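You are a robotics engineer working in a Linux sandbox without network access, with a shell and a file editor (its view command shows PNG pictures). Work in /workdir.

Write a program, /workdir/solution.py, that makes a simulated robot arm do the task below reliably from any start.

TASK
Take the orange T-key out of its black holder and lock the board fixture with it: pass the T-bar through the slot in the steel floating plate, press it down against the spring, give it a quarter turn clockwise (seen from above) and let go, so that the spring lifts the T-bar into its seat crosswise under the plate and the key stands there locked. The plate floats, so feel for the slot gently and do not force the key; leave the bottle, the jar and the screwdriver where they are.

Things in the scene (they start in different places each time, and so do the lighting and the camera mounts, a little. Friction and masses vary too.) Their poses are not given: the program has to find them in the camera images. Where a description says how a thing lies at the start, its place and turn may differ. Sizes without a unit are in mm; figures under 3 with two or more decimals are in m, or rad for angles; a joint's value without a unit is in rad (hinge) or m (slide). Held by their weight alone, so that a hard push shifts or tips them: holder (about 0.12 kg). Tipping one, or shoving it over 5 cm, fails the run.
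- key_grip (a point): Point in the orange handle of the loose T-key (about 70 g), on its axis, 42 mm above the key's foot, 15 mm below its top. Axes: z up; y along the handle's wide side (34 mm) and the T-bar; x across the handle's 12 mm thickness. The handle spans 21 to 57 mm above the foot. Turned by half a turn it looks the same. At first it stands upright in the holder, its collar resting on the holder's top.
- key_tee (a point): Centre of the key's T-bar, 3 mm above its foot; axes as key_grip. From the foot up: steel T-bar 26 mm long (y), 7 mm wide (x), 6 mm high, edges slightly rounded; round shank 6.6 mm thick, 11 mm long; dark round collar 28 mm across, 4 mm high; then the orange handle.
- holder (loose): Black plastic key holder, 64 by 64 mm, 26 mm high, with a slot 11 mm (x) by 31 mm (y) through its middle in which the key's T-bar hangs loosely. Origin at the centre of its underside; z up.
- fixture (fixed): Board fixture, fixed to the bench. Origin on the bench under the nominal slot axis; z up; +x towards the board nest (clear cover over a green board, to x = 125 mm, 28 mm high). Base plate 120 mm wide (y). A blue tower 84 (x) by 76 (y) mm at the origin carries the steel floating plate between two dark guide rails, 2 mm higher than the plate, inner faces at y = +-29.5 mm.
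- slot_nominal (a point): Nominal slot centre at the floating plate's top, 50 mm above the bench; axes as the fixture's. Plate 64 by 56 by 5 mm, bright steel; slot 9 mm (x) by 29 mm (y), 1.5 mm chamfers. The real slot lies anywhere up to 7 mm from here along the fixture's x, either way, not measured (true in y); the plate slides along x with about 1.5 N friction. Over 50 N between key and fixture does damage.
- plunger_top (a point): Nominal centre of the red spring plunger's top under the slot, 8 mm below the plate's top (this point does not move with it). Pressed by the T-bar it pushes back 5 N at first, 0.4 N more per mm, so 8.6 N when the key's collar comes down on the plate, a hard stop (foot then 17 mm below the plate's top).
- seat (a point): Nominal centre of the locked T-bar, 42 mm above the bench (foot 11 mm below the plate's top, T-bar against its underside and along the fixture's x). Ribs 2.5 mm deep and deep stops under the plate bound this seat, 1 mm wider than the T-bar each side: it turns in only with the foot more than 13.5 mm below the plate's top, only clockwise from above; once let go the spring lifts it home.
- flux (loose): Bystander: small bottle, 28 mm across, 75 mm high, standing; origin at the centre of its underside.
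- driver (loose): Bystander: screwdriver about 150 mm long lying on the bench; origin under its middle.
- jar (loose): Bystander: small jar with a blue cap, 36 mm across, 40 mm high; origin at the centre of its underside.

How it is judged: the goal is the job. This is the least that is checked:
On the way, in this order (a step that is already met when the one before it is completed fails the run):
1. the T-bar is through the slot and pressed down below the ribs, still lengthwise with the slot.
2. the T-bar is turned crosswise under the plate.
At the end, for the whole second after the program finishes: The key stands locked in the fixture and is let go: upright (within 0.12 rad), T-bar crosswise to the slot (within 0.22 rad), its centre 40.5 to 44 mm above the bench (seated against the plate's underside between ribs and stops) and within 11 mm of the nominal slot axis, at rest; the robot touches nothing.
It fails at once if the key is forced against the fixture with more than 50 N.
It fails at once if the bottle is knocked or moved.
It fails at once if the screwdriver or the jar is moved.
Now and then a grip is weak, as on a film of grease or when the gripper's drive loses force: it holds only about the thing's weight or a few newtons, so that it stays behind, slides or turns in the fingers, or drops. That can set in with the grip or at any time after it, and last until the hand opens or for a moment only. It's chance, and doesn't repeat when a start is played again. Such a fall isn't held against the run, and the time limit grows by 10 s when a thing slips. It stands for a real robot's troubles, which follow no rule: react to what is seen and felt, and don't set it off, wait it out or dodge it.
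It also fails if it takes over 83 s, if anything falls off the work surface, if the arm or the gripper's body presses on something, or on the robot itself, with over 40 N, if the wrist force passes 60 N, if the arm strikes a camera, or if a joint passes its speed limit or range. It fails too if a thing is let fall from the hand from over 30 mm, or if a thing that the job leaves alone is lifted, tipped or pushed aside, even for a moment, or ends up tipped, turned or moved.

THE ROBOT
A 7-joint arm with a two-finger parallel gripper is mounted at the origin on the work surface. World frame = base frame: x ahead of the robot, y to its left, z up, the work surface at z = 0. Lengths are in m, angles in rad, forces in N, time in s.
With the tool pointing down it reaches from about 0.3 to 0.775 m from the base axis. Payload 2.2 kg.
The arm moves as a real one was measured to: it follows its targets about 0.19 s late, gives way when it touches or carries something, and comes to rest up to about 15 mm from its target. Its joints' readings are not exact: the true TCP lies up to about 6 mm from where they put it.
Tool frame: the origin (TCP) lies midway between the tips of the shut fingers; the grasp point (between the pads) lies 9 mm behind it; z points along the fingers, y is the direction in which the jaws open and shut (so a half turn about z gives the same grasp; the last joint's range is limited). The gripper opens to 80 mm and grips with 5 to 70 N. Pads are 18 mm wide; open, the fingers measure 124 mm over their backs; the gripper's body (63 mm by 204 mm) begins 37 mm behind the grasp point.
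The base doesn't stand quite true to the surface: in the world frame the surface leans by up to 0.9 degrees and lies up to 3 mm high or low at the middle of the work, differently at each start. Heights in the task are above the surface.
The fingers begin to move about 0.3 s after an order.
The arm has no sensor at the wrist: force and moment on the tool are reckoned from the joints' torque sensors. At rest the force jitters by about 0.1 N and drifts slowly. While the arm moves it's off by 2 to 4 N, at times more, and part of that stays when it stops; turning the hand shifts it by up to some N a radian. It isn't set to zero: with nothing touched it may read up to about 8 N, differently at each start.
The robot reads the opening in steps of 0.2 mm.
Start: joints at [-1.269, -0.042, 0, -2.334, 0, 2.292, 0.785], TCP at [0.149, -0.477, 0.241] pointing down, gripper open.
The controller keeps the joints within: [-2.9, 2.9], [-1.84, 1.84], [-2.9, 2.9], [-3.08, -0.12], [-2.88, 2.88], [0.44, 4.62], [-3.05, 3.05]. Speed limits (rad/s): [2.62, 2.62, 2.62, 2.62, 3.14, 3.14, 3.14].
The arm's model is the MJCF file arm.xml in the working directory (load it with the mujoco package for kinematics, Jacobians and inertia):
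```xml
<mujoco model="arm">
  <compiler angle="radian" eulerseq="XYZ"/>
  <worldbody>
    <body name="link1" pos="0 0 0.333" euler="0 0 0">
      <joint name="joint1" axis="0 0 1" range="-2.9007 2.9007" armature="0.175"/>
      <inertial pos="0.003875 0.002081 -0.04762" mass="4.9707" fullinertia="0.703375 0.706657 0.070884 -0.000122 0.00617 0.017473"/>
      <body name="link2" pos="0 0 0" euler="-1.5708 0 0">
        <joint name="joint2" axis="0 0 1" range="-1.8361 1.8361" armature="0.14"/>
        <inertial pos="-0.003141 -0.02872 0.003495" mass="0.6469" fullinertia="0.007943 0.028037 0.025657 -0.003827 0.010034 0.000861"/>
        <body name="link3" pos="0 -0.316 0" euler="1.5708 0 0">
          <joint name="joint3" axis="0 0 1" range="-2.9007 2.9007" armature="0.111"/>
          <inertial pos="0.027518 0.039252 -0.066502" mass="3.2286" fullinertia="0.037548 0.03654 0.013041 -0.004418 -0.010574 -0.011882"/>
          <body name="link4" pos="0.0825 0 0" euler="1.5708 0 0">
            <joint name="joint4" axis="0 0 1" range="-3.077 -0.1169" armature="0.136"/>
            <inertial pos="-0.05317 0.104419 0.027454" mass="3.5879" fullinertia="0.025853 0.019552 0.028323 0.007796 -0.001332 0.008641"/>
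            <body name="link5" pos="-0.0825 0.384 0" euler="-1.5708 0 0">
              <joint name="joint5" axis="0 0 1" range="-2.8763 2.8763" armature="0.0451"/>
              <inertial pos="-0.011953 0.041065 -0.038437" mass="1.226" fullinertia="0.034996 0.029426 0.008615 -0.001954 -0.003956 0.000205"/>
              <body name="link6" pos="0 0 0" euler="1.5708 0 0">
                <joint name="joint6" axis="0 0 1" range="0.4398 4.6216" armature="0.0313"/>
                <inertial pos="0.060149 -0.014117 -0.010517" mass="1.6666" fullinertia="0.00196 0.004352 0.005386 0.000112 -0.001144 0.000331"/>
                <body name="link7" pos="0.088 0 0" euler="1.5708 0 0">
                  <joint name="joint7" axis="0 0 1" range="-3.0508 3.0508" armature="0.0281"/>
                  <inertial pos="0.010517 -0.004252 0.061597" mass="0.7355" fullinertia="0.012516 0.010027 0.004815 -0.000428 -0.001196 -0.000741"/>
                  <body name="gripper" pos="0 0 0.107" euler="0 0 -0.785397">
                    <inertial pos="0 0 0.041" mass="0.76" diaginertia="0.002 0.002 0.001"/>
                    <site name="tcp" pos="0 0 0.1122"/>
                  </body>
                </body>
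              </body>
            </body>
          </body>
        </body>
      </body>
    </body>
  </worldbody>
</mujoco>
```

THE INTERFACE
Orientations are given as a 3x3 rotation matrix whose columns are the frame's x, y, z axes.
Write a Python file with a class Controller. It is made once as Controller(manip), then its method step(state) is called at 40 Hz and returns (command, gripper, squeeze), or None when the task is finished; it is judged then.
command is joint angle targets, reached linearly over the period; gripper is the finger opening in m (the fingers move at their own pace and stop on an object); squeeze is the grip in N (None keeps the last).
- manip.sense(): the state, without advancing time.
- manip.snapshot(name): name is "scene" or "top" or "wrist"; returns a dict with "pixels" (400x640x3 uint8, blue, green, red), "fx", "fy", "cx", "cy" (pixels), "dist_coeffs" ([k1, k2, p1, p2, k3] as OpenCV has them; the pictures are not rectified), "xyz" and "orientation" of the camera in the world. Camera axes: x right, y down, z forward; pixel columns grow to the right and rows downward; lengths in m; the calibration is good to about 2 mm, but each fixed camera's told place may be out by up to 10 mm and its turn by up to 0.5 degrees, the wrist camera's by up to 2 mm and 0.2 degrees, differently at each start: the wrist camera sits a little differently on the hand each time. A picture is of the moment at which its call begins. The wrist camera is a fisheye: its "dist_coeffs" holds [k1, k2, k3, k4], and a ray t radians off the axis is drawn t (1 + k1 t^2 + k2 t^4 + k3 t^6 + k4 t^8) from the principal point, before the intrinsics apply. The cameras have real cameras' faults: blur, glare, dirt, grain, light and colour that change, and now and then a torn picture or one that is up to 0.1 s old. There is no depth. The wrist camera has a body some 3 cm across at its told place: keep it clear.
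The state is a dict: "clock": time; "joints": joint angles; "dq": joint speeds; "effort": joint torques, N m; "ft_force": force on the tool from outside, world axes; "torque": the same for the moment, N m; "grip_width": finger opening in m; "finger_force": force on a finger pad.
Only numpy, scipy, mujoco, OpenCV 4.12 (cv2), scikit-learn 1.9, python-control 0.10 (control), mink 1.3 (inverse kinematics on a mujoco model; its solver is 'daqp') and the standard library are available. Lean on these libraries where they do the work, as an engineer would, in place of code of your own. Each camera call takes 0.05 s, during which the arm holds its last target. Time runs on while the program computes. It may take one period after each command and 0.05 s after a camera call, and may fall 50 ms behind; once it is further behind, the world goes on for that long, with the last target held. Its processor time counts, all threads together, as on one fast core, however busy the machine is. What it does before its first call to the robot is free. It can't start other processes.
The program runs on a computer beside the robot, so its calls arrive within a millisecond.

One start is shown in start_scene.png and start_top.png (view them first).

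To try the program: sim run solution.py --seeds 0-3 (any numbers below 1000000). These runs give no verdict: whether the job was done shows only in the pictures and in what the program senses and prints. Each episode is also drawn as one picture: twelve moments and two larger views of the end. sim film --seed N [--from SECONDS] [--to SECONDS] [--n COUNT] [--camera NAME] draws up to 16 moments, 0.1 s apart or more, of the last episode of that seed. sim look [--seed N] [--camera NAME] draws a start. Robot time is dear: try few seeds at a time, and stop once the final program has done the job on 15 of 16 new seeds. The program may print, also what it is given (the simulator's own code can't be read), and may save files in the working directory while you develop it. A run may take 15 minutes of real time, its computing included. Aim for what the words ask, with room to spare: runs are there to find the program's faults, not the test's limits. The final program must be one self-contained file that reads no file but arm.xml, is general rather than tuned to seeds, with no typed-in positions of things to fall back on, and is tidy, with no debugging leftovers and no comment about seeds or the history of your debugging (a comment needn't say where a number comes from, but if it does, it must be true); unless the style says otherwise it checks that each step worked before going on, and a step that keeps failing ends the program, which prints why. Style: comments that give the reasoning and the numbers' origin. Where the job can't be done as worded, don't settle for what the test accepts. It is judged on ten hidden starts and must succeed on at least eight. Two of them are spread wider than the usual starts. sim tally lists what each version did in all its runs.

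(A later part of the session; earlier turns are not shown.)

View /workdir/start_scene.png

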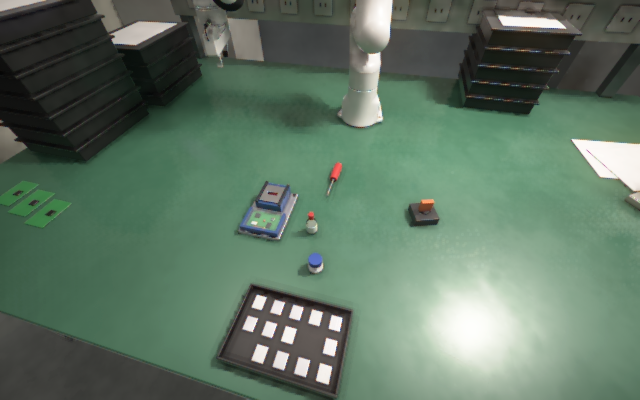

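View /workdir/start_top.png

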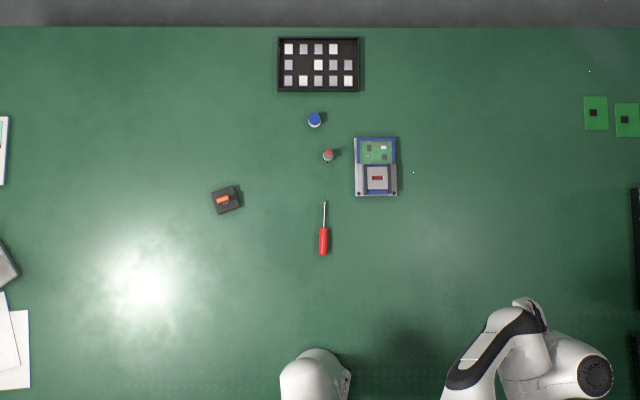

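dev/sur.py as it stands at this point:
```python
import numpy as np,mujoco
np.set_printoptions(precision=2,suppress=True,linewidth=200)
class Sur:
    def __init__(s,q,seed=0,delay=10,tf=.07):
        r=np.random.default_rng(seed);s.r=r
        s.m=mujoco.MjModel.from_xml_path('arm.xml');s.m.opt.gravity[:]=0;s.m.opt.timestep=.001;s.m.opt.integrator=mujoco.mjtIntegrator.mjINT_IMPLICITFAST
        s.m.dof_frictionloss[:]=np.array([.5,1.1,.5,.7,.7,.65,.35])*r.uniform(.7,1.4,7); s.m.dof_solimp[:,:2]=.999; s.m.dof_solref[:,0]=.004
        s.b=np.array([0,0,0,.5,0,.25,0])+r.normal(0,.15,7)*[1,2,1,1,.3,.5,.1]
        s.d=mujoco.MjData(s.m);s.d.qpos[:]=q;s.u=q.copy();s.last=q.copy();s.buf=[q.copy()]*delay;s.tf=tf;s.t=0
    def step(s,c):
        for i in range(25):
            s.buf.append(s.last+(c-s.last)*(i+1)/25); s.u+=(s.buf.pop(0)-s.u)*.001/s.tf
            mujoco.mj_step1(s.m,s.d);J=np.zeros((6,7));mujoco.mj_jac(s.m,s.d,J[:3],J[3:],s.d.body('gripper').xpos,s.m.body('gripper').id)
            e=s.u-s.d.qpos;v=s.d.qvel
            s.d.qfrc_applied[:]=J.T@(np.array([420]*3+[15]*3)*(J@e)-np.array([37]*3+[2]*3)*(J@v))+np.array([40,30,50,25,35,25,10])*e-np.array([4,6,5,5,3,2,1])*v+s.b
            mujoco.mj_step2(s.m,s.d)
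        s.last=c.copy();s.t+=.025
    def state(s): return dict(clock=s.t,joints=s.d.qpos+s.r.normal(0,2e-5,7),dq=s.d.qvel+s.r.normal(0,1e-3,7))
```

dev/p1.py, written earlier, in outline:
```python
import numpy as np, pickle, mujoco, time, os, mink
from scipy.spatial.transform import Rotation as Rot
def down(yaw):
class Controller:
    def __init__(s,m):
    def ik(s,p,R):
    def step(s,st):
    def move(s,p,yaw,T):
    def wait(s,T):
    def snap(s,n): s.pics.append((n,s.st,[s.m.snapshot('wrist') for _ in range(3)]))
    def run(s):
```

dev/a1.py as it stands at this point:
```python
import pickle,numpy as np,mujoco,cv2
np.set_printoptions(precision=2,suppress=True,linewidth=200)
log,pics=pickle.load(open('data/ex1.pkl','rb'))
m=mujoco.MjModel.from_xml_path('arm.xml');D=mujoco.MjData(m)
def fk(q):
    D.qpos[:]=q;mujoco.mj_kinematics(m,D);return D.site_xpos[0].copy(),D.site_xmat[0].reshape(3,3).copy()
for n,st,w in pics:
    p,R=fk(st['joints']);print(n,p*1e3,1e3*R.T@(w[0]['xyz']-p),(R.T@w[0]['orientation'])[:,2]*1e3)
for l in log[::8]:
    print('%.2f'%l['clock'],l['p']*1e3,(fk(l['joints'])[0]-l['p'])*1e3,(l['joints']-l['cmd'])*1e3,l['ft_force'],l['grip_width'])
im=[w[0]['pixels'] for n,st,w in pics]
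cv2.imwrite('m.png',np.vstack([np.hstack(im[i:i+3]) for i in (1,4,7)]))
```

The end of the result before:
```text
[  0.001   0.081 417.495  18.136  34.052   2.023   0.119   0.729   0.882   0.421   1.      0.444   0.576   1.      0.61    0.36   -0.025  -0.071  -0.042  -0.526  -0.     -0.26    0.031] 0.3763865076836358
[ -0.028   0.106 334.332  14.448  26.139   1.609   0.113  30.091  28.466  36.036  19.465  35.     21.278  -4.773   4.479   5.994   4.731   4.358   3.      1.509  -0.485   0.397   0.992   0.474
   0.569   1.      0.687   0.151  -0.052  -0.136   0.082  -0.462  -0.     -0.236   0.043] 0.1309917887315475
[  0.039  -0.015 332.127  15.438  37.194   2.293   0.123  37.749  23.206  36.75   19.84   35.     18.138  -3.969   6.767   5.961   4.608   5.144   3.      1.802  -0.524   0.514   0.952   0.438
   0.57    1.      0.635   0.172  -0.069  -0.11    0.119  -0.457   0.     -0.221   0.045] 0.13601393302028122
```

```bash
cd /workdir; cat > dev/tune.py <<'E'
import sys; sys.path.insert(0,'dev')
from sur import *; from p1 import Controller,down
from multiprocessing import Pool
from scipy.spatial.transform import Rotation as Rot
C=Controller(None); m=C.model; D=mujoco.MjData(m)
C.cfg.update(np.array([0,0,0,-2.3,0,2.3,-.7])); P=np.array([.55,-.15,.16])
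for i in range(9): q0=C.ik(P,down(1.57))
way=[([.55,-.15,.16],1.57,.3),([.5,.1,.16],1.8,1.8),(None,0,.6),([.5,.17,.1],1.8,1.),(None,0,.6),([.502,.171,.1],1.8,.4),(None,0,.6),([.502,.171,.06],1.8,1.2),(None,0,.6),([.502,.171,.06],.23,2),(None,0,.6)]
Q=[];p0=P;y0=1.57;ends=[]
for p,y,T in way:
    if p is None:p,y=p0,y0
    n=int(T*40)
    for i in range(1,n+1):
        u=i/n;u=u**3*(10-15*u+6*u*u);Q.append(C.ik(p0+u*(np.array(p)-p0),down(y0+u*(y-y0))))
    p0,y0=np.array(p),y;ends.append(len(Q)-1)
Q=np.array(Q)
def JK(q):
    D.qpos[:]=q;mujoco.mj_forward(m,D);J=np.zeros((6,7));mujoco.mj_jacSite(m,D,J[:3],J[3:],0);Jf=J.copy();mujoco.mj_jac(m,D,Jf[:3],Jf[3:],D.body('gripper').xpos,m.body('gripper').id)
    M=np.zeros((7,7));[mujoco.mj_mulM(m,D,M[i],np.eye(7)[i]) for i in range(7)]
    return J,Jf.T@np.diag([400]*3+[15]*3)@Jf+np.diag([40,30,50,25,35,25,10]),Jf.T@np.diag([37]*3+[2]*3)@Jf+np.diag([4,6,5,5,3,2,1]),M
JKs=[JK(q) for q in Q]
FR=np.array([.5,1.1,.5,.7,.7,.65,.35])
def run(a):
    (g,ki,ff,fe,e0,N),seed,dl,tf=a
    S=Sur(Q[0],seed,dl,tf);I=np.zeros(7);E=[];s=np.zeros(7)
    for k,q in enumerate(Q):
        st=S.state();J,K,Dm,M=JKs[k]
        v=(q-Q[max(k-1,0)])*40; acc=(q-2*Q[max(k-1,0)]+Q[max(k-2,0)])*1600
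        e=Q[max(k-N,0)]-st['joints'];E.append(J@e*1e3)
        I+=ki*.025*np.clip(e,-.004,.004)
        mvg=np.clip(v/.004,-1,1)
        tau=FR*(ff*mvg+fe*(1-abs(mvg))*np.clip(e/e0,-1,1))+Dm@v+M@acc
        S.step(q+g*e+I+np.linalg.solve(K,tau))
    E=np.array(E);n=np.linalg.norm(E[:,:3],axis=1)
    return [n[ends[2]],n[ends[4]],n[ends[6]],np.linalg.norm(E[ends[6]:ends[8],:2],axis=1).max(),n[ends[8]:].max(),np.linalg.norm(E[ends[6]:ends[8],3:],axis=1).max(),n.max()]
if __name__=='__main__':
  with Pool(4) as pool:
    for par in [(0,2,0,0,1,4),(1,3,0,0,1,4),(1,3,.8,0,1,4),(1,3,.8,.5,.002,4),(1,3,.8,.8,.002,4),(.5,3,.8,.8,.002,4),(1,5,.8,.5,.002,4),(1.5,5,.8,.5,.002,4),(1,3,.8,.7,.001,4),(1,3,.8,.7,.004,4),(1,3,1,.7,.002,4),(1,3,.8,.7,.002,3)]:
        print(par,*[np.mean(pool.map(run,[(par,s,dl,tf) for s in range(4)]),0) for dl,tf in((5,.07),(60,.015))])
E
OMP_NUM_THREADS=1 python dev/tune.py
```

```text
(0, 2, 0, 0, 1, 4) [3.98 7.57 4.85 2.87 1.22 7.93 9.08] [3.97 7.47 4.73 2.96 1.19 7.98 8.77]
(1, 3, 0, 0, 1, 4) [0.8  2.96 1.17 1.45 0.18 5.76 5.98] [0.78 2.8  1.18 1.7  0.3  7.17 6.22]
(1, 3, 0.8, 0, 1, 4) [0.49 1.11 1.19 0.98 0.65 2.99 2.29] [0.56 1.14 1.7  1.96 1.   4.14 2.95]
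(1, 3, 0.8, 0.5, 0.002, 4) [0.46 0.93 0.92 0.87 0.54 3.23 2.06] [0.52 0.88 1.01 1.33 0.6  3.24 2.25]
(1, 3, 0.8, 0.8, 0.002, 4) [0.42 0.58 0.57 0.67 0.45 3.02 2.06] [0.51 0.42 0.51 0.85 0.4  3.32 2.22]
(0.5, 3, 0.8, 0.8, 0.002, 4) [0.37 0.86 0.38 0.63 0.46 2.79 2.4 ] [0.3  0.9  0.44 0.62 0.4  2.61 2.54]
(1, 5, 0.8, 0.5, 0.002, 4) [0.49 0.46 0.74 1.35 0.42 5.   2.22] [0.61 0.57 0.86 2.   0.5  6.18 2.7 ]
(1.5, 5, 0.8, 0.5, 0.002, 4) [0.48 0.45 0.74 1.24 0.5  4.75 1.9 ] [ 1.92  3.58  3.58 11.19 44.85 14.   45.4 ]
(1, 3, 0.8, 0.7, 0.001, 4) [0.3  0.57 0.42 0.75 0.35 3.33 2.07] [0.43 0.38 0.54 0.89 0.37 3.64 2.26]
(1, 3, 0.8, 0.7, 0.004, 4) [0.47 0.84 0.87 0.87 0.53 3.31 2.07] [0.54 0.72 0.95 1.25 0.54 3.7  2.28]
(1, 3, 1, 0.7, 0.002, 4) [0.47 0.49 0.71 0.68 0.49 1.91 2.12] [0.55 0.47 0.7  1.09 0.43 2.74 2.37]
(1, 3, 0.8, 0.7, 0.002, 3) [0.79 0.84 0.33 0.75 0.32 4.8  3.3 ] [0.65 0.93 0.57 1.06 0.21 4.5  4.  ]
```

```bash
cd /workdir; cat > dev/o.py <<'E'
import pickle,numpy as np,cv2
import matplotlib; matplotlib.use('Agg'); import matplotlib.pyplot as plt
log,pics=pickle.load(open('data/ex1.pkl','rb'))
def proj(c,P):
    X=(P-c['xyz'])@c['orientation'];r=np.hypot(X[...,0],X[...,1]);t=np.arctan2(r,X[...,2]);k=c['dist_coeffs'];s=t*(1+k[0]*t**2+k[1]*t**4+k[2]*t**6+k[3]*t**8)/r
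    return np.stack([c['fx']*X[...,0]*s+c['cx'],c['fy']*X[...,1]*s+c['cy']],-1)
fig,ax=plt.subplots(2,3,figsize=(21,12));ax=ax.ravel()
yaw=-.335;o=np.array([.533,-.2655]);R=np.array([[np.cos(yaw),-np.sin(yaw)],[np.sin(yaw),np.cos(yaw)]])
g=np.stack(np.meshgrid(np.arange(-70,150,.5),np.arange(-80,80,.5)),-1)*1e-3
for a,(i,z) in zip(ax,[(5,.05),(5,.026),(5,.008),(1,.05),(1,.026),(1,.008)]):
    c=pics[i][2][0];P=np.dstack([g@R.T+o,np.full(g.shape[:2],z)]);uv=proj(c,P).astype('f4')
    a.imshow(cv2.remap(c['pixels'],uv,None,cv2.INTER_CUBIC)[...,::-1],extent=(-70,150,-80,80),origin='lower');a.set_xticks(range(-70,150,10));a.set_yticks(range(-80,80,10));a.grid(alpha=.3);a.set_title(str((i,z)));a.tick_params(labelsize=7)
plt.tight_layout();plt.savefig('m.png',dpi=90)
E
python dev/o.py
```

View /workdir/m.png

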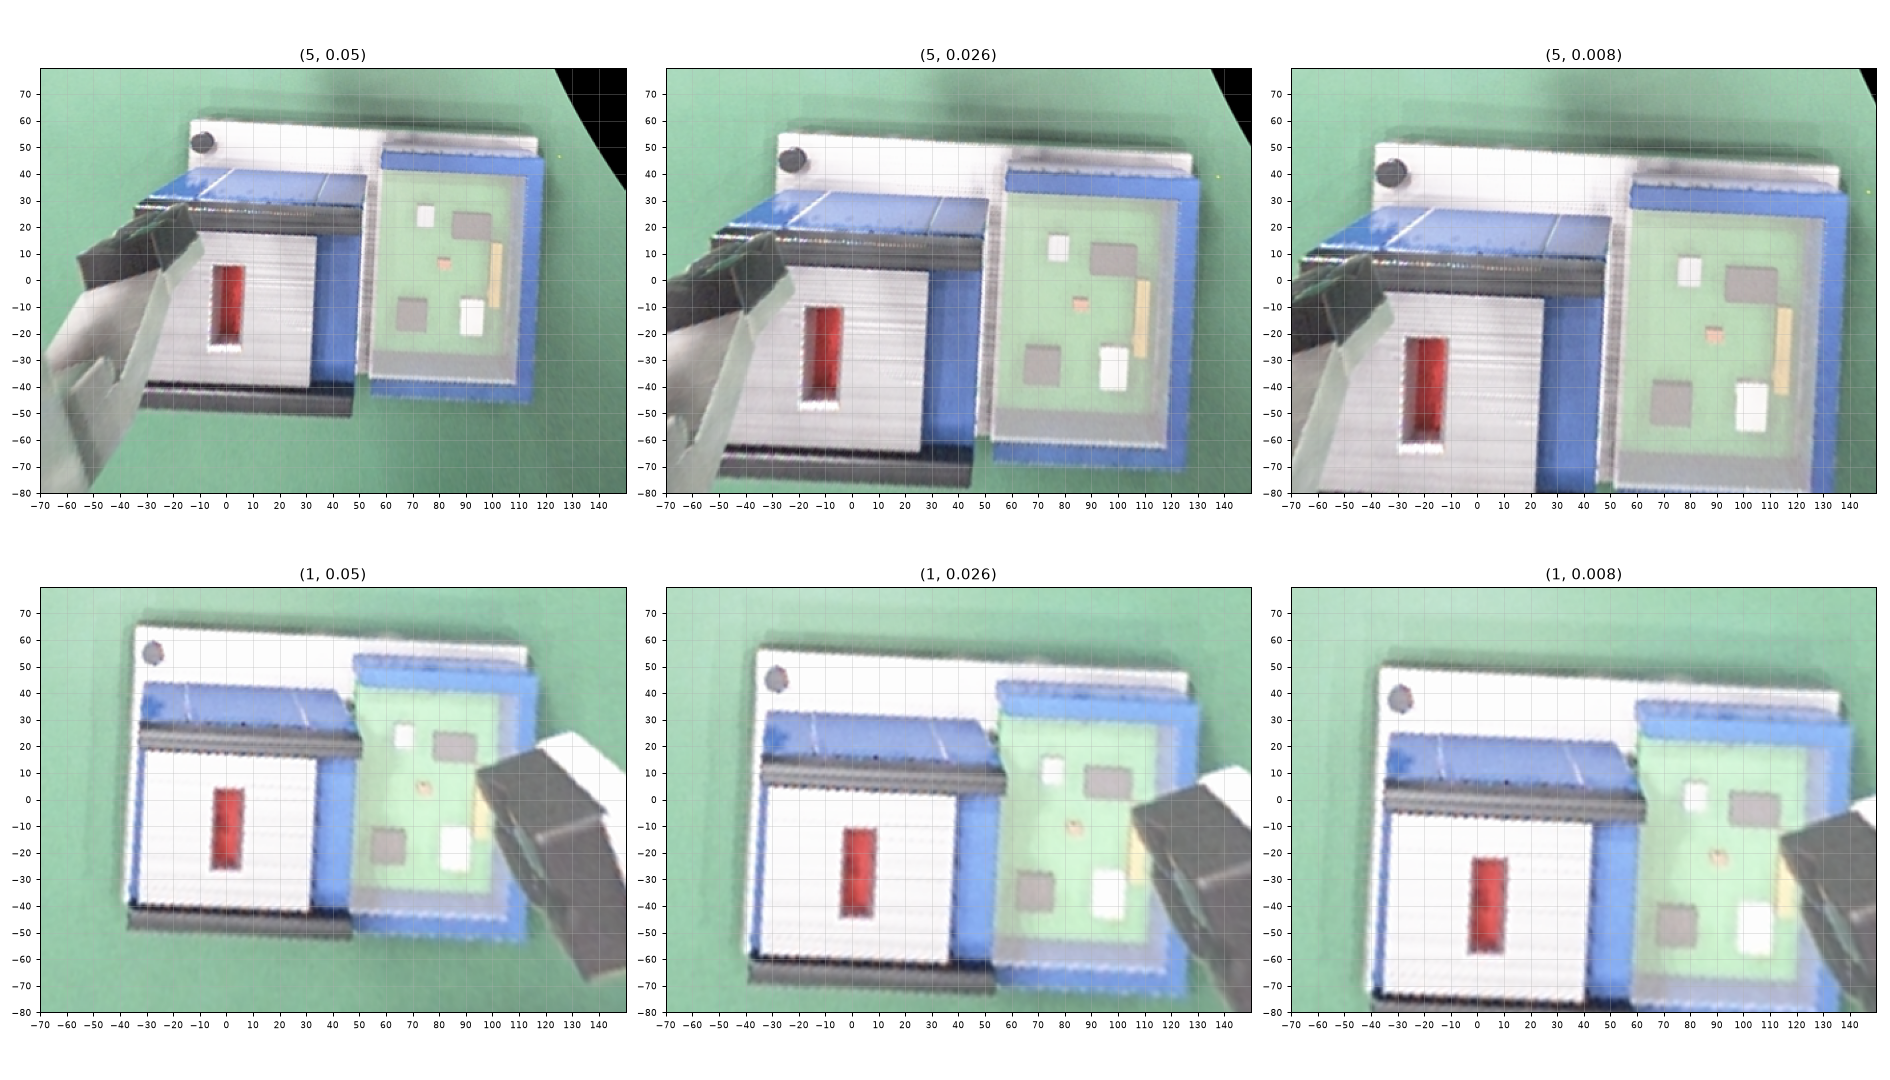

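```bash
cd /workdir; mkdir -p src; cat > src/a_head.py <<'E'
"""Take the T-key from its holder and lock the board fixture with it."""
from collections import deque

import cv2
import mink
import mujoco
import numpy as np
from scipy.optimize import least_squares
from scipy.spatial.transform import Rotation

cv2.setNumThreads(1)

MM = 1e-3
DT = 1 / 40
UP = np.array([0.0, 0.0, 1.0])

# Sizes from the task. Heights on the key are measured from its foot.
HANDLE_HALF = np.array([6, 17, 18]) * MM
HANDLE_MID = 39 * MM
COLLAR_UNDERSIDE = 17 * MM
HOLDER_TOP = 26 * MM
PLATE_TOP = 50 * MM
PLATE_HALF = np.array([32, 28]) * MM


class Failure(Exception):
    """A step that cannot be completed; the message says why."""


def wrap(angle, period=2 * np.pi):
    return (angle + period / 2) % period - period / 2


def turn_z(angle):
    return Rotation.from_rotvec(angle * UP).as_matrix()


def tool_down(yaw):
    """The tool pointing straight down, its x axis (the camera's side) at `yaw`."""
    return turn_z(yaw) @ np.diag([1.0, -1.0, -1.0])


def heading(vector):
    return np.arctan2(vector[1], vector[0])


def box_corners(low, high):
    return np.stack(np.meshgrid(*zip(low, high)), -1).reshape(-1, 3)


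class Pose:
    """A position `p` and a rotation matrix `R`."""

    def __init__(self, p, R):
        self.p, self.R = np.array(p, float), np.array(R, float)

    def __matmul__(self, other):
        return Pose(self.apply(other.p), self.R @ other.R)

    def apply(self, points):
        return np.asarray(points) @ self.R.T + self.p

    def inverse(self):
        return Pose(-self.R.T @ self.p, self.R.T)

    def shifted(self, offset):
        return Pose(self.p + offset, self.R)

    def nudged(self, delta):
        """Shifted by delta[:3] and turned in place by the rotation vector delta[3:]."""
        return Pose(self.p + delta[:3], Rotation.from_rotvec(delta[3:6]).as_matrix() @ self.R)

    def offset_to(self, other):
        """The inverse of `nudged`."""
        return np.r_[other.p - self.p, Rotation.from_matrix(other.R @ self.R.T).as_rotvec()]

    @property
    def yaw(self):
        return heading(self.R[:, 0])


E
cat > src/b_view.py <<'E'
# ---------------------------------------------------------------- seeing

class View:
    """A calibrated picture: the median of a few frames, which removes grain and torn frames."""

    def __init__(self, frames, tool=None, opening=0.0):
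        last = frames[-1]
        self.pixels = np.median([f["pixels"] for f in frames], axis=0).astype(np.float32)
        self.camera = Pose(last["xyz"], last["orientation"])
        self.K = np.array([[last["fx"], 0, last["cx"]], [0, last["fy"], last["cy"]], [0, 0, 1]])
        self.distortion = np.asarray(last["dist_coeffs"], float)
        self.fisheye = len(self.distortion) == 4
        self.tool = tool
        self.clear = np.ones(self.pixels.shape[:2], np.uint8)
        if tool is not None:
            self.mask_hand(opening)

    def project(self, points):
        local = self.camera.inverse().apply(np.reshape(points, (-1, 1, 3)))
        model = cv2.fisheye if self.fisheye else cv2
        uv = model.projectPoints(local, np.zeros(3), np.zeros(3), self.K, self.distortion)[0]
        return uv.reshape(np.shape(points)[:-1] + (2,))

    def rays(self, uv):
        """Unit directions in the world through the given pixels."""
        model = cv2.fisheye if self.fisheye else cv2
        flat = model.undistortPoints(np.reshape(uv, (-1, 1, 2)).astype(float), self.K, self.distortion)
        rays = np.c_[flat[:, 0], np.ones(len(flat))] @ self.camera.R.T
        return rays / np.linalg.norm(rays, axis=1, keepdims=True)

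    def at_height(self, uv, z):
        ray = self.rays(uv)[0]
        return self.camera.p + ray * (z - self.camera.p[2]) / ray[2]

    def mask_solid(self, points):
        """Mark the outline of a convex solid as hidden."""
        hull = cv2.convexHull(np.round(self.project(points)).astype(np.int32))
        cv2.fillConvexPoly(self.clear, hull, 0)

    def mask_hand(self, opening):
        """Hide the gripper's body and fingers, each a little larger than it is."""
        for y in np.arange(-105, 105, 15):      # in slices, as the fisheye bends its long edge
            self.mask_solid(self.tool.apply(box_corners((0, y, -85), (24, y + 15, -44)) * MM))
        for side in (-1, 1):
            inner = opening / MM / 2 - 1
            pad = box_corners((-11, inner, -20), (11, inner + 16, 1))
            root = box_corners((-13, inner, -50), (13, inner + 30, -45))
            self.mask_solid(self.tool.apply(np.r_[pad, root] * (1, side, 1) * MM))

    def sample(self, image, uv, interpolation=cv2.INTER_LINEAR):
        return cv2.remap(image, uv.astype(np.float32), None, interpolation)

    def plan(self, centre, half, pitch):
        """The level plane through `centre` seen from above: its points and their colours."""
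        xs, ys = (np.arange(-h, h, pitch) for h in half)
        points = centre + np.stack(np.meshgrid(xs, ys, [0.0]), -1)[:, :, 0]
        # The projection is smooth, so every 8th point is projected and the rest interpolated.
        coarse = [np.arange(0, len(v) + 8, 8) * pitch + v[0] for v in (xs, ys)]
        uv = self.project(centre + np.stack(np.meshgrid(*coarse, [0.0]), -1)[:, :, 0])
        index = np.stack(np.meshgrid(np.arange(len(xs)), np.arange(len(ys))), -1) / 8
        return points, self.sample(self.pixels, self.sample(uv.astype(np.float32), index))


# Plans as rectangles (x from, x to, half width in y; mm), painted in order on the bench's colour.
# Sizes that the task does not give, and the colours (blue, green, red), are read off camera pictures.
BENCH, STEEL, BLUE, DARK = (115, 140, 85), (205, 200, 200), (170, 100, 65), (55, 55, 55)
BOARD, RED, ORANGE = (130, 180, 130), (50, 45, 150), (70, 135, 235)
FIXTURE_PLAN = [(-47, 130, 60, STEEL), (48, 130, 50, BLUE), (48, 120, 40, BOARD), (-42, 42, 38, DARK),
                (-42, 42, 29, BLUE), (-32, 32, 28, STEEL), (-5, 5, 15, RED)]
PLATE_PLAN = [(-45, 45, 40, DARK), (-45, 45, 29, BLUE), (-32, 32, 28, STEEL), (-5, 5, 15, RED)]
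HOLDER_PLAN = [(-32, 32, 32, DARK), (-7, 7, 17, ORANGE)]


def opponent(bgr):
    """Brightness and two colour differences; brightness counts least, as glare changes it most."""
    return cv2.transform(bgr, np.array([[0.15, 0.15, 0.15], [0, -1, 1], [1, -0.5, -0.5]]))


def match_plan(view, plan, centre, half, pitch, yaws, margin):
    """The pose in the plane through `centre` at which `plan` correlates best, and its score."""
    points, colours = view.plan(centre, half, pitch)
    image = opponent(cv2.GaussianBlur(colours, (0, 0), 0.7))
    middle = np.array([(plan[0][0] + plan[0][1]) / 2, 0, 0]) * MM
    radius = int((plan[0][1] * MM - middle[0] + margin) / pitch)
    ticks = np.arange(-radius, radius + 1) * pitch
    grid = np.stack(np.meshgrid(ticks, ticks, [0.0]), -1)[:, :, 0]
    best = (-1.0, None)
    for yaw in yaws:
        local = (grid @ turn_z(yaw) + middle) / MM
        template = np.full(grid.shape, BENCH, np.float32)
        for x0, x1, y, colour in plan:
            template[(local[..., 0] >= x0) & (local[..., 0] <= x1) & (abs(local[..., 1]) <= y)] = colour
        template = opponent(cv2.GaussianBlur(template, (0, 0), 0.9))
        _, score, _, (u, v) = cv2.minMaxLoc(cv2.matchTemplate(image, template, cv2.TM_CCOEFF_NORMED))
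        if score > best[0]:
            best = score, Pose(points[v + radius, u + radius] - turn_z(yaw) @ middle, turn_z(yaw))
    return best


def survey(view):
    """Rough poses (score, pose) of the fixture's plate and the key's handle, anywhere in reach."""
    centre, half = np.array([0.53, 0.0, 0.0]), (0.36, 0.6)
    plate = match_plan(view, FIXTURE_PLAN, centre + 0.035 * UP, half, 5 * MM, np.radians(range(0, 360, 8)), 0)
    handle = match_plan(view, HOLDER_PLAN, centre + 0.048 * UP, half, 3.5 * MM, np.radians(range(0, 180, 10)), 12 * MM)
    return plate, handle


E
cat > dev/t_top.py <<'E'
exec(open('src/a_head.py').read()+open('src/b_view.py').read())
import pickle,time
st,d=pickle.load(open('data/start_0.pkl','rb'));ims=[]
for i in range(10,46):
    f=dict(d['top'][0],pixels=cv2.imread(f'tops/t{i}.png'));v=View([f]);t=time.time();a,b=survey(v)
    print(i,'%.2f %.2f t%.2f'%(a[0],b[0],time.time()-t),end=' | ');im=f['pixels'].copy()
    for s,P in(a,b):
        u=v.project(P.apply([[0,0,0],[.08,0,0]])).astype(int);cv2.line(im,u[0],u[1],(255,0,255));cv2.circle(im,u[0],2,(0,255,255))
    ims.append(im[70:290,170:470])
cv2.imwrite('m.png',np.vstack([np.hstack(ims[i:i+6]) for i in range(0,36,6)]))
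E
OMP_NUM_THREADS=1 python dev/t_top.py
```

View /workdir/m.png

```text
10 0.71 0.93 t0.35 | 11 0.58 0.68 t0.34 | 12 0.73 0.87 t0.34 | 13 0.68 0.92 t0.34 | 14 0.65 0.86 t0.32 | 15 0.68 0.92 t0.34 | 16 0.70 0.86 t0.33 | 17 0.65 0.87 t0.33 | 18 0.71 0.96 t0.33 | 19 0.74 0.87 t0.31 | 20 0.69 0.87 t0.34 | 21 0.76 0.87 t0.34 | 22 0.67 0.90 t0.33 | 23 0.69 0.85 t0.35 | 24 0.72 0.92 t0.32 | 25 0.64 0.91 t0.33 | 26 0.71 0.94 t0.34 | 27 0.69 0.85 t0.33 | 28 0.72 0.87 t0.35 | 29 0.70 0.90 t0.33 | 30 0.68 0.93 t0.34 | 31 0.67 0.89 t0.33 | 32 0.66 0.93 t0.31 | 33 0.78 0.94 t0.32 | 34 0.67 0.84 t0.35 | 35 0.72 0.96 t0.35 | 36 0.66 0.88 t0.35 | 37 0.74 0.87 t0.34 | 38 0.71 0.88 t0.33 | 39 0.67 0.88 t0.36 | 40 0.75 0.95 t0.35 | 41 0.76 0.86 t0.36 | 42 0.68 0.89 t0.35 | 43 0.79 0.90 t0.34 | 44 0.66 0.89 t0.35 | 45 0.66 0.87 t0.34 |
```

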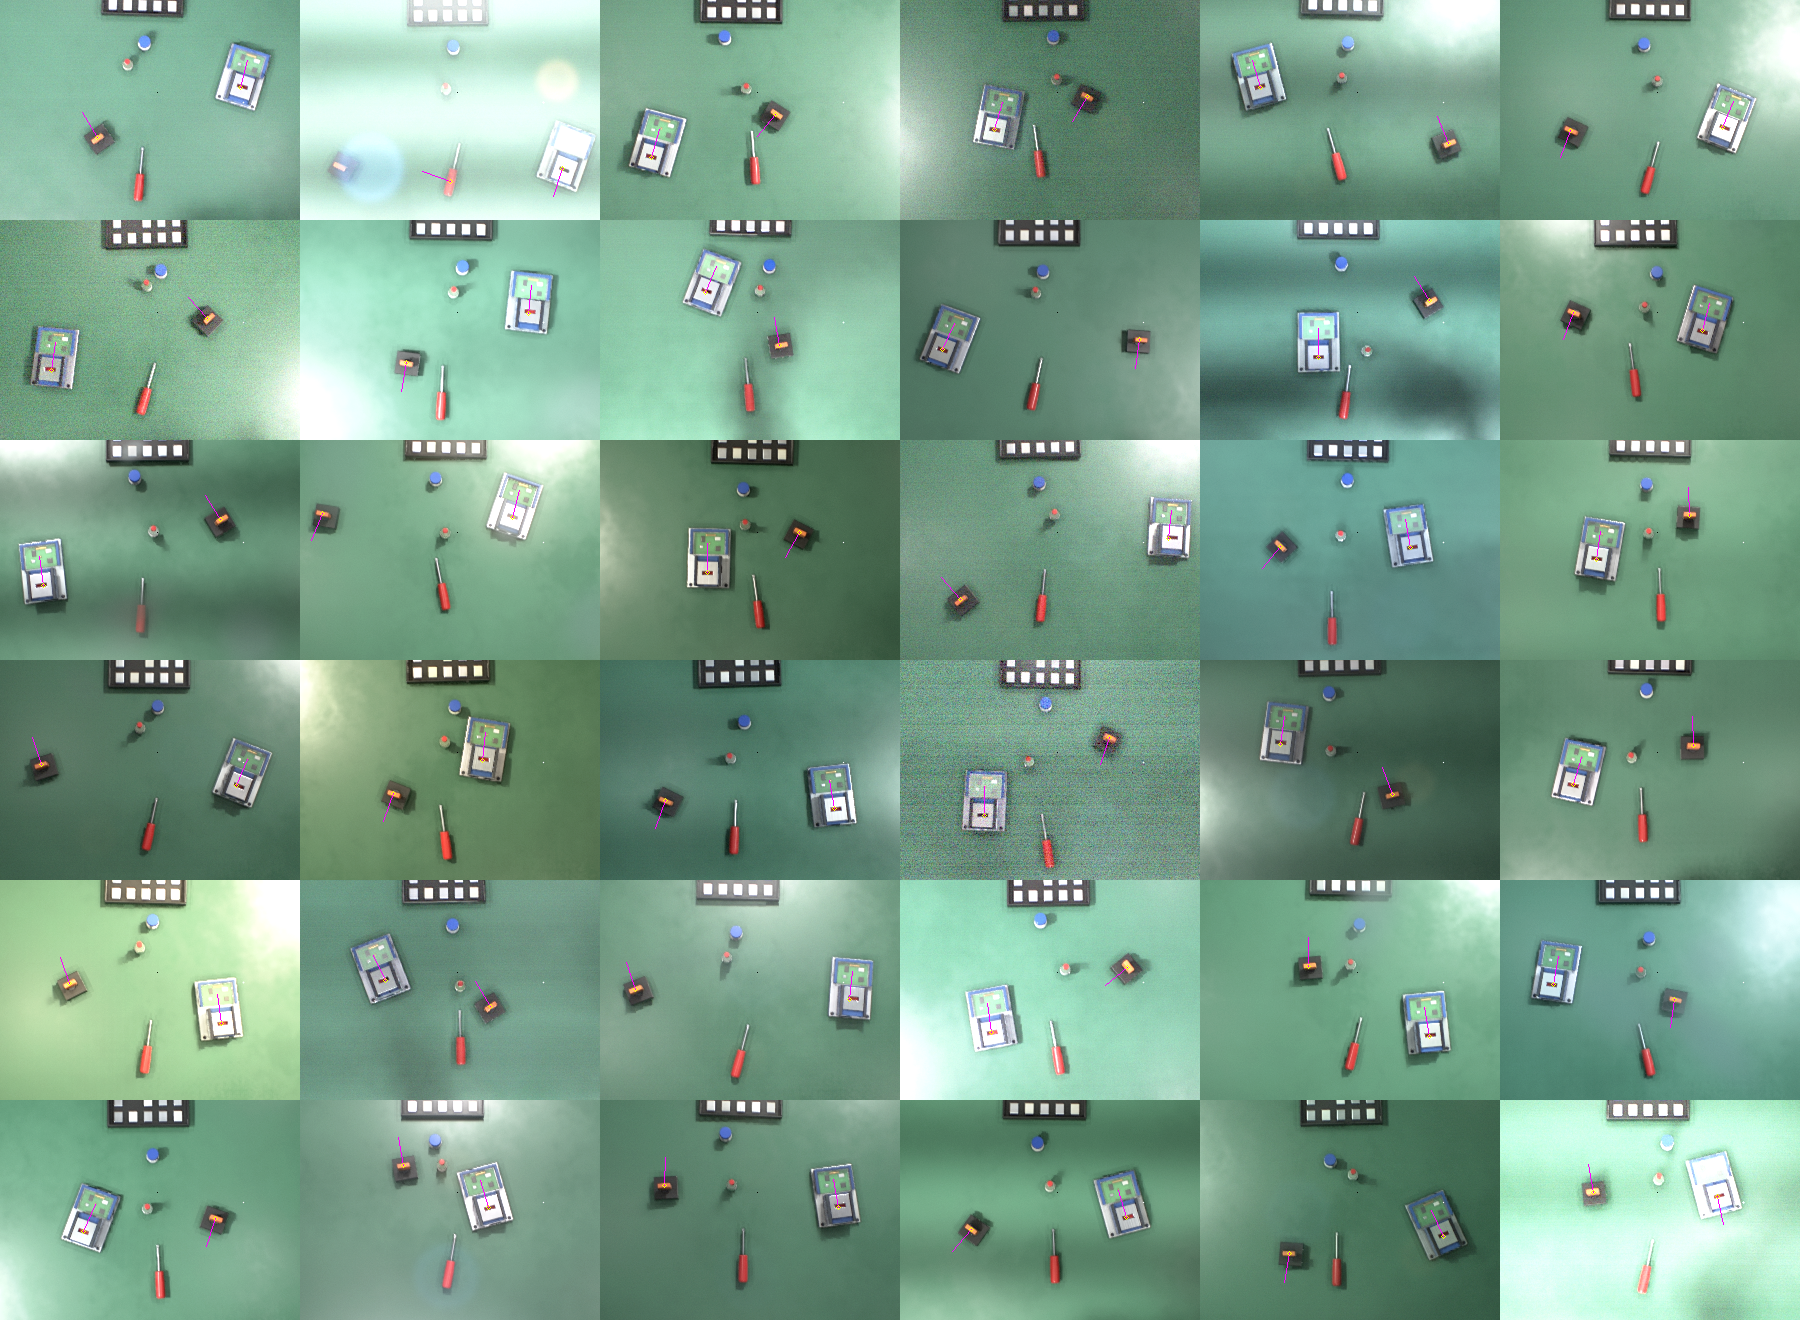

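```bash
cd /workdir; python - <<'E'
s=open('src/b_view.py').read()
a=s.index('    def mask_solid');b=s.index('    def sample')
s=s[:a]+'''    def hidden(self, points):
        """Which points lie behind the gripper or what it holds (slab test of each line of sight)."""
        to_tool = self.tool.inverse()
        eye = to_tool.apply(self.camera.p)
        sight = to_tool.apply(points) - eye + 1e-9
        hidden = np.zeros(len(points), bool)
        for box in self.blockers:
            t = (np.array(box)[:, None] * MM - eye) / sight
            enter, leave = t.min(0).max(1), t.max(0).min(1)
            hidden |= (enter < leave) & (enter < 1) & (leave > 0)
        return hidden

'''+s[b:]
s=s.replace('''        self.clear = np.ones(self.pixels.shape[:2], np.uint8)
        if tool is not None:
            self.mask_hand(opening)
''','''        # The gripper's body, pads and finger roots as boxes in the tool frame (mm), sized on pictures.
        self.blockers = [((-32, -105, -85), (17, 105, -45))]
        inner = opening / MM / 2 + 0.5
        for s in (-1, 1):
            self.blockers += [((-10, s * inner, -45), (10, s * (inner + 16), 1)),
                              ((-11, s * inner, -45), (11, s * (inner + 26), -16))]
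''')
open('src/b_view.py','w').write(s)
E
cat > src/c_fit.py <<'E'
class Plate:
    """The floating plate's top edges. Steel is brighter in red than the blue tower and the dark rails."""

    contrast = np.array([[0, 0, 1.0]])

    @staticmethod
    def outline(view, pose):
        x, y = PLATE_HALF
        return np.array([[x, y, 0], [-x, y, 0], [-x, -y, 0], [x, -y, 0]])


class Handle:
    """The silhouette of the key's handle, a box with rounded edges, in red minus blue."""

    contrast = np.array([[-1.0, 0, 1.0]])
    ROUNDING = 2 * MM
    directions = np.stack(np.meshgrid(*[[0, 1.0]] * 3), -1).reshape(-1, 3)[1:]
    corner = HANDLE_HALF - ROUNDING + ROUNDING * directions / np.linalg.norm(directions, axis=1)[:, None]
    vertices = (box_corners([-1] * 3, [1] * 3)[:, None] * corner).reshape(-1, 3)

    @classmethod
    def outline(cls, view, pose):
        local = view.camera.inverse().apply(pose.apply(cls.vertices))
        flat = (local[:, :2] / local[:, 2:]).astype(np.float32)
        return cls.vertices[cv2.convexHull(flat, returnPoints=False)[:, 0]]


def find_edges(view, model, pose, reach):
    """Search up to `reach` pixels across the model's outline for the step from inside to outside.

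    Returns the model points, the image normals, the found pixels, and how many points were in view.
    """
    corners = model.outline(view, pose)
    points, tangents = [], []
    for a, b in zip(corners, np.roll(corners, -1, 0)):
        length = np.linalg.norm(b - a)
        along = np.arange(1.5 * MM, length - 1.4 * MM, 1.2 * MM)
        points.append(a + np.outer(along, b - a) / length)
        tangents.append(np.tile((b - a) / length, (len(along), 1)))
    points, tangents = np.concatenate(points), np.concatenate(tangents)
    uv = view.project(pose.apply(points))
    along = view.project(pose.apply(points + 0.2 * MM * tangents)) - uv
    along /= np.linalg.norm(along, axis=1, keepdims=True)
    normals = along[:, ::-1] * (1, -1)
    normals *= np.sign(np.sum(normals * (uv - view.project(pose.p)), 1))[:, None]

    steps = np.arange(-reach - 1, reach + 1.01, 0.25)
    lines = uv[:, None] + steps[:, None] * normals[:, None]
    channel = cv2.transform(view.pixels, model.contrast)
    profile = sum(view.sample(channel, lines + k * along[:, None]) for k in (-1, 0, 1)) / 3
    drop = cv2.GaussianBlur(profile[:, :-6] - profile[:, 6:], (7, 1), 1.5)
    rows, peak = np.arange(len(uv)), drop[:, 1:-1].argmax(1) + 1
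    before, top, after = (drop[rows, peak + k] for k in (-1, 0, 1))
    shift = steps[peak + 3] + 0.125 * (before - after) / np.minimum(before - 2 * top + after, -1e-6)

    in_view = ~view.hidden(pose.apply(points)) & np.all((uv > 4) & (uv < np.array(channel.shape[::-1]) - 5), 1)
    good = in_view & (top >= before) & (top >= after) & (top > 4)
    if good.any():
        good &= top > 0.25 * np.median(top[good])
    return points[good], normals[good], (uv + shift[:, None] * normals)[good], in_view.sum()


def fit_pose(views, model, guess, spread, reaches=(7, 4, 2.5, 2.5), start=None):
    """Fit the model's outline to the views' edges; `spread` is how far `guess` is trusted (6 values).

    Returns the pose and the share of the visible outline that lies within a pixel of an edge.
    Blur and bloom move all edges outwards alike, so that amount is a seventh unknown.
    """
    scale = np.r_[spread, 0.3]
    x = np.r_[guess.offset_to(start or guess), 0] / scale
    for reach in reaches:
        pose = guess.nudged(x * scale)
        edges = [find_edges(view, model, pose, reach) for view in views]
        if sum(len(e[0]) for e in edges) < 12:
            return pose, 0.0

        def misfit(x):
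            pose = guess.nudged(x * scale)
            return np.concatenate([np.sum((view.project(pose.apply(p)) - uv) * n, 1) + x[6] * scale[6]
                                   for view, (p, n, uv, _) in zip(views, edges) if len(p)])

        def residuals(x):
            # Signed root of a Cauchy loss, so that clutter next to an edge does not pull.
            error = misfit(x) / (reach / 4)
            return np.r_[np.sign(error) * np.sqrt(np.log1p(error ** 2)), 1.5 * x]

        x = least_squares(residuals, x, method="lm", diff_step=None, xtol=1e-3, ftol=1e-3, max_nfev=48).x
    return guess.nudged(x * scale), np.sum(abs(misfit(x)) < 1) / sum(e[3] for e in edges)


def orange_blobs(view):
    """Centre pixel and area of each orange patch. Hue separates the handle from red things."""
    hue, saturation, value = cv2.split(cv2.cvtColor(cv2.GaussianBlur(view.pixels, (0, 0), 1), cv2.COLOR_BGR2HSV))
    mask = ((hue > 11) & (hue < 58) & (saturation > 0.28) & (value > 35)).astype(np.uint8)
    mask = cv2.morphologyEx(mask, cv2.MORPH_OPEN, np.ones((3, 3)))
    _, _, stats, centres = cv2.connectedComponentsWithStats(mask)
    return list(zip(centres[1:], stats[1:, cv2.CC_STAT_AREA]))


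E
cat > src/d_arm.py <<'E'
# ---------------------------------------------------------------- moving

class Arm:
    """Kinematics, and a servo that makes the soft, sticky arm follow a tool pose closely.

    A fit to logged moves gave the arm as a spring and damper in joint space plus one at the
    flange, behind about 0.1 s of delay, with dry friction in each joint. The servo turns the torque
    that the motion needs into a target offset through that stiffness, and feeds back the rest.
    """

    JOINT_K, JOINT_D = np.diag([40, 30, 50, 25, 35, 25, 10]), np.diag([4, 6, 5, 5, 3, 2, 1])
    FLANGE_K, FLANGE_D = np.diag([400] * 3 + [15] * 3), np.diag([37] * 3 + [2] * 3)
    FRICTION = np.array([0.5, 1.1, 0.5, 0.7, 0.7, 0.65, 0.35])
    DELAY_STEPS = 4

    def __init__(self):
        self.model = mujoco.MjModel.from_xml_path("arm.xml")
        self.data = mujoco.MjData(self.model)
        self.config = mink.Configuration(self.model)
        self.reach = mink.FrameTask("tcp", "site", position_cost=1, orientation_cost=1)
        # The spare joint is spent on keeping joint 3 at zero: the elbow stays up.
        self.elbow = mink.PostureTask(self.model, cost=[0, 0, 0.02, 0, 0, 0, 0])
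        self.elbow.set_target(np.zeros(7))
        self.limits = [mink.ConfigurationLimit(self.model, min_distance_from_limits=0.08)]
        self.integral = np.zeros(7)

    def start(self, joints):
        self.config.update(joints)
        self.path = deque([joints] * (self.DELAY_STEPS + 1), maxlen=self.DELAY_STEPS + 1)
        self.command = joints

    def forward(self, joints):
        self.data.qpos[:] = joints
        mujoco.mj_forward(self.model, self.data)
        return Pose(self.data.site_xpos[0], self.data.site_xmat[0].reshape(3, 3))

    def inverse(self, pose):
        self.reach.set_target(mink.SE3.from_rotation_and_translation(mink.SO3.from_matrix(pose.R), pose.p))
        for _ in range(2):
            step = mink.solve_ik(self.config, [self.reach, self.elbow], 1, "daqp", 1e-6, limits=self.limits)
            self.config.integrate_inplace(step, 1)
        return self.config.q.copy()

    def servo(self, pose, joints):
        target = self.inverse(pose)
        self.path.append(target)
        speed = (target - self.path[-2]) / DT
        acceleration = (target - 2 * self.path[-2] + self.path[-3]) / DT ** 2
        error = self.path[0] - joints

        self.forward(target)
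        J, inertial = np.zeros((6, 7)), np.zeros(7)
        mujoco.mj_jacBody(self.model, self.data, J[:3], J[3:], self.model.body("gripper").id)
        mujoco.mj_mulM(self.model, self.data, inertial, acceleration)
        # Friction is met in the direction of travel or, for a resting joint, of its error.
        moving = np.clip(speed / 0.004, -1, 1)
        slip = 0.9 * moving + 0.75 * (1 - abs(moving)) * np.clip(error / 0.0015, -1, 1)
        torque = self.FRICTION * slip + (self.JOINT_D + J.T @ self.FLANGE_D @ J) @ speed + inertial
        self.integral = np.clip(self.integral + 3 * DT * np.clip(error, -0.004, 0.004), -0.08, 0.08)
        offset = np.linalg.solve(self.JOINT_K + J.T @ self.FLANGE_K @ J, torque)
        self.command = target + offset + 0.6 * error + self.integral


E
cat > dev/t_fit.py <<'E'
exec(''.join(open(f'src/{n}.py').read() for n in('a_head','b_view','c_fit','d_arm')))
import pickle,time
np.set_printoptions(precision=2,suppress=True,linewidth=200)
def draw(v,model,pose,z=5,h=60):
    c=v.project(pose.p).astype(int);o=c-h
    im=cv2.warpAffine(v.pixels.astype('u1'),np.array([[z,0,-o[0]*z],[0,z,-o[1]*z]],float),(2*h*z,2*h*z),flags=cv2.INTER_CUBIC)
    p,n,uv,_=find_edges(v,model,pose,2.5)
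    if len(p):
      for a in v.project(pose.apply(p)): cv2.circle(im,np.round((a-o)*z).astype(int),1,(255,0,0),-1)
      for a in uv: cv2.circle(im,np.round((a-o)*z).astype(int),1,(0,0,255),-1)
    return im
def show(P): return '%s %s'%(P.p*1e3,Rotation.from_matrix(P.R).as_euler('ZYX',degrees=True))
if __name__=='__main__':
    A=Arm();log,pics=pickle.load(open('data/ex1.pkl','rb'));V=[View(w,A.forward(st['joints']),st['grip_width']) for n,st,w in pics]
    st,d=pickle.load(open('data/start_0.pkl','rb'));(s,pl),(s2,k)=survey(View(d['top']));print(show(pl),show(k))
    print([(s,show(p)) for s,p in survey(View(d['scene']))])
    t=time.time();s,pl=match_plan(V[1],PLATE_PLAN,np.r_[pl.p[:2],.05],(.085,.085),1*MM,pl.yaw+np.radians(range(-12,13,3)),0);print(s,show(pl),time.time()-t)
    ims=[]
    for ix in([1],[2],[5],[1,2],[1,2,3,5]):
        t=time.time();P,q=fit_pose([V[i] for i in ix],Plate,pl,[.01,.01,.01,.01,.01,.1]);print(ix,show(P),q,time.time()-t)
    ims=[draw(V[i],Plate,P,4,75) for i in(1,2,5)]
    b=max(orange_blobs(V[6]),key=lambda b:b[1]);k=Pose(V[6].at_height(b[0],.048),k.R);print(show(k))
    for ix in([6],[7],[6,7],[6,7,8]):
        t=time.time();P,q=fit_pose([V[i] for i in ix],Handle,k,[.01,.01,.01,.015,.015,.2]);print(ix,show(P),q,time.time()-t)
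    cv2.imwrite('m.png',np.vstack([np.hstack(ims),np.hstack([draw(V[i],Handle,P,6,50) for i in(6,7,8)])]))
E
OMP_NUM_THREADS=1 python dev/t_fit.py
```

View /workdir/m.png

```text
[ 537.09 -268.12   35.  ] [-24.   0.   0.] [530.5 159.5  48. ] [20.  0.  0.]
[(0.5007134079933167, '[ 534.81 -253.01   35.  ] [-32.   0.   0.]'), (0.6759474277496338, '[495.5 156.   48. ] [30.  0.  0.]')]
0.7828239798545837 [ 530.09 -277.12   50.  ] [-21.   0.   0.] 0.03758430480957031
[1] [ 529.2  -276.56   50.57] [-22.06   0.18  -0.56] 1.0 0.01583242416381836
[2] [ 529.73 -275.55   51.12] [-22.05   0.23  -0.52] 1.0 0.014605283737182617
[5] [ 530.84 -274.61   51.73] [-21.79   0.13  -0.05] 1.0 0.01320338249206543
[1, 2] [ 529.09 -277.75   48.68] [-21.99   0.09  -0.5 ] 1.0 0.02117776870727539
[1, 2, 3, 5] [ 529.48 -276.68   49.5 ] [-21.87   0.08  -0.82] 0.930921052631579 0.04068493843078613
[527.28 147.    48.  ] [20.  0.  0.]
[6] [526.69 151.3   54.41] [20.78  0.83  0.06] 1.0 0.01268315315246582
[7] [527.67 145.62  47.32] [17.29  0.57  0.01] 0.9868421052631579 0.01196908950805664
[6, 7] [527.16 149.32  51.71] [19.32  1.33  0.08] 0.9333333333333333 0.01907968521118164
[6, 7, 8] [527.59 147.46  49.29] [19.08  0.96  0.06] 0.9117647058823529 0.02319049835205078
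```

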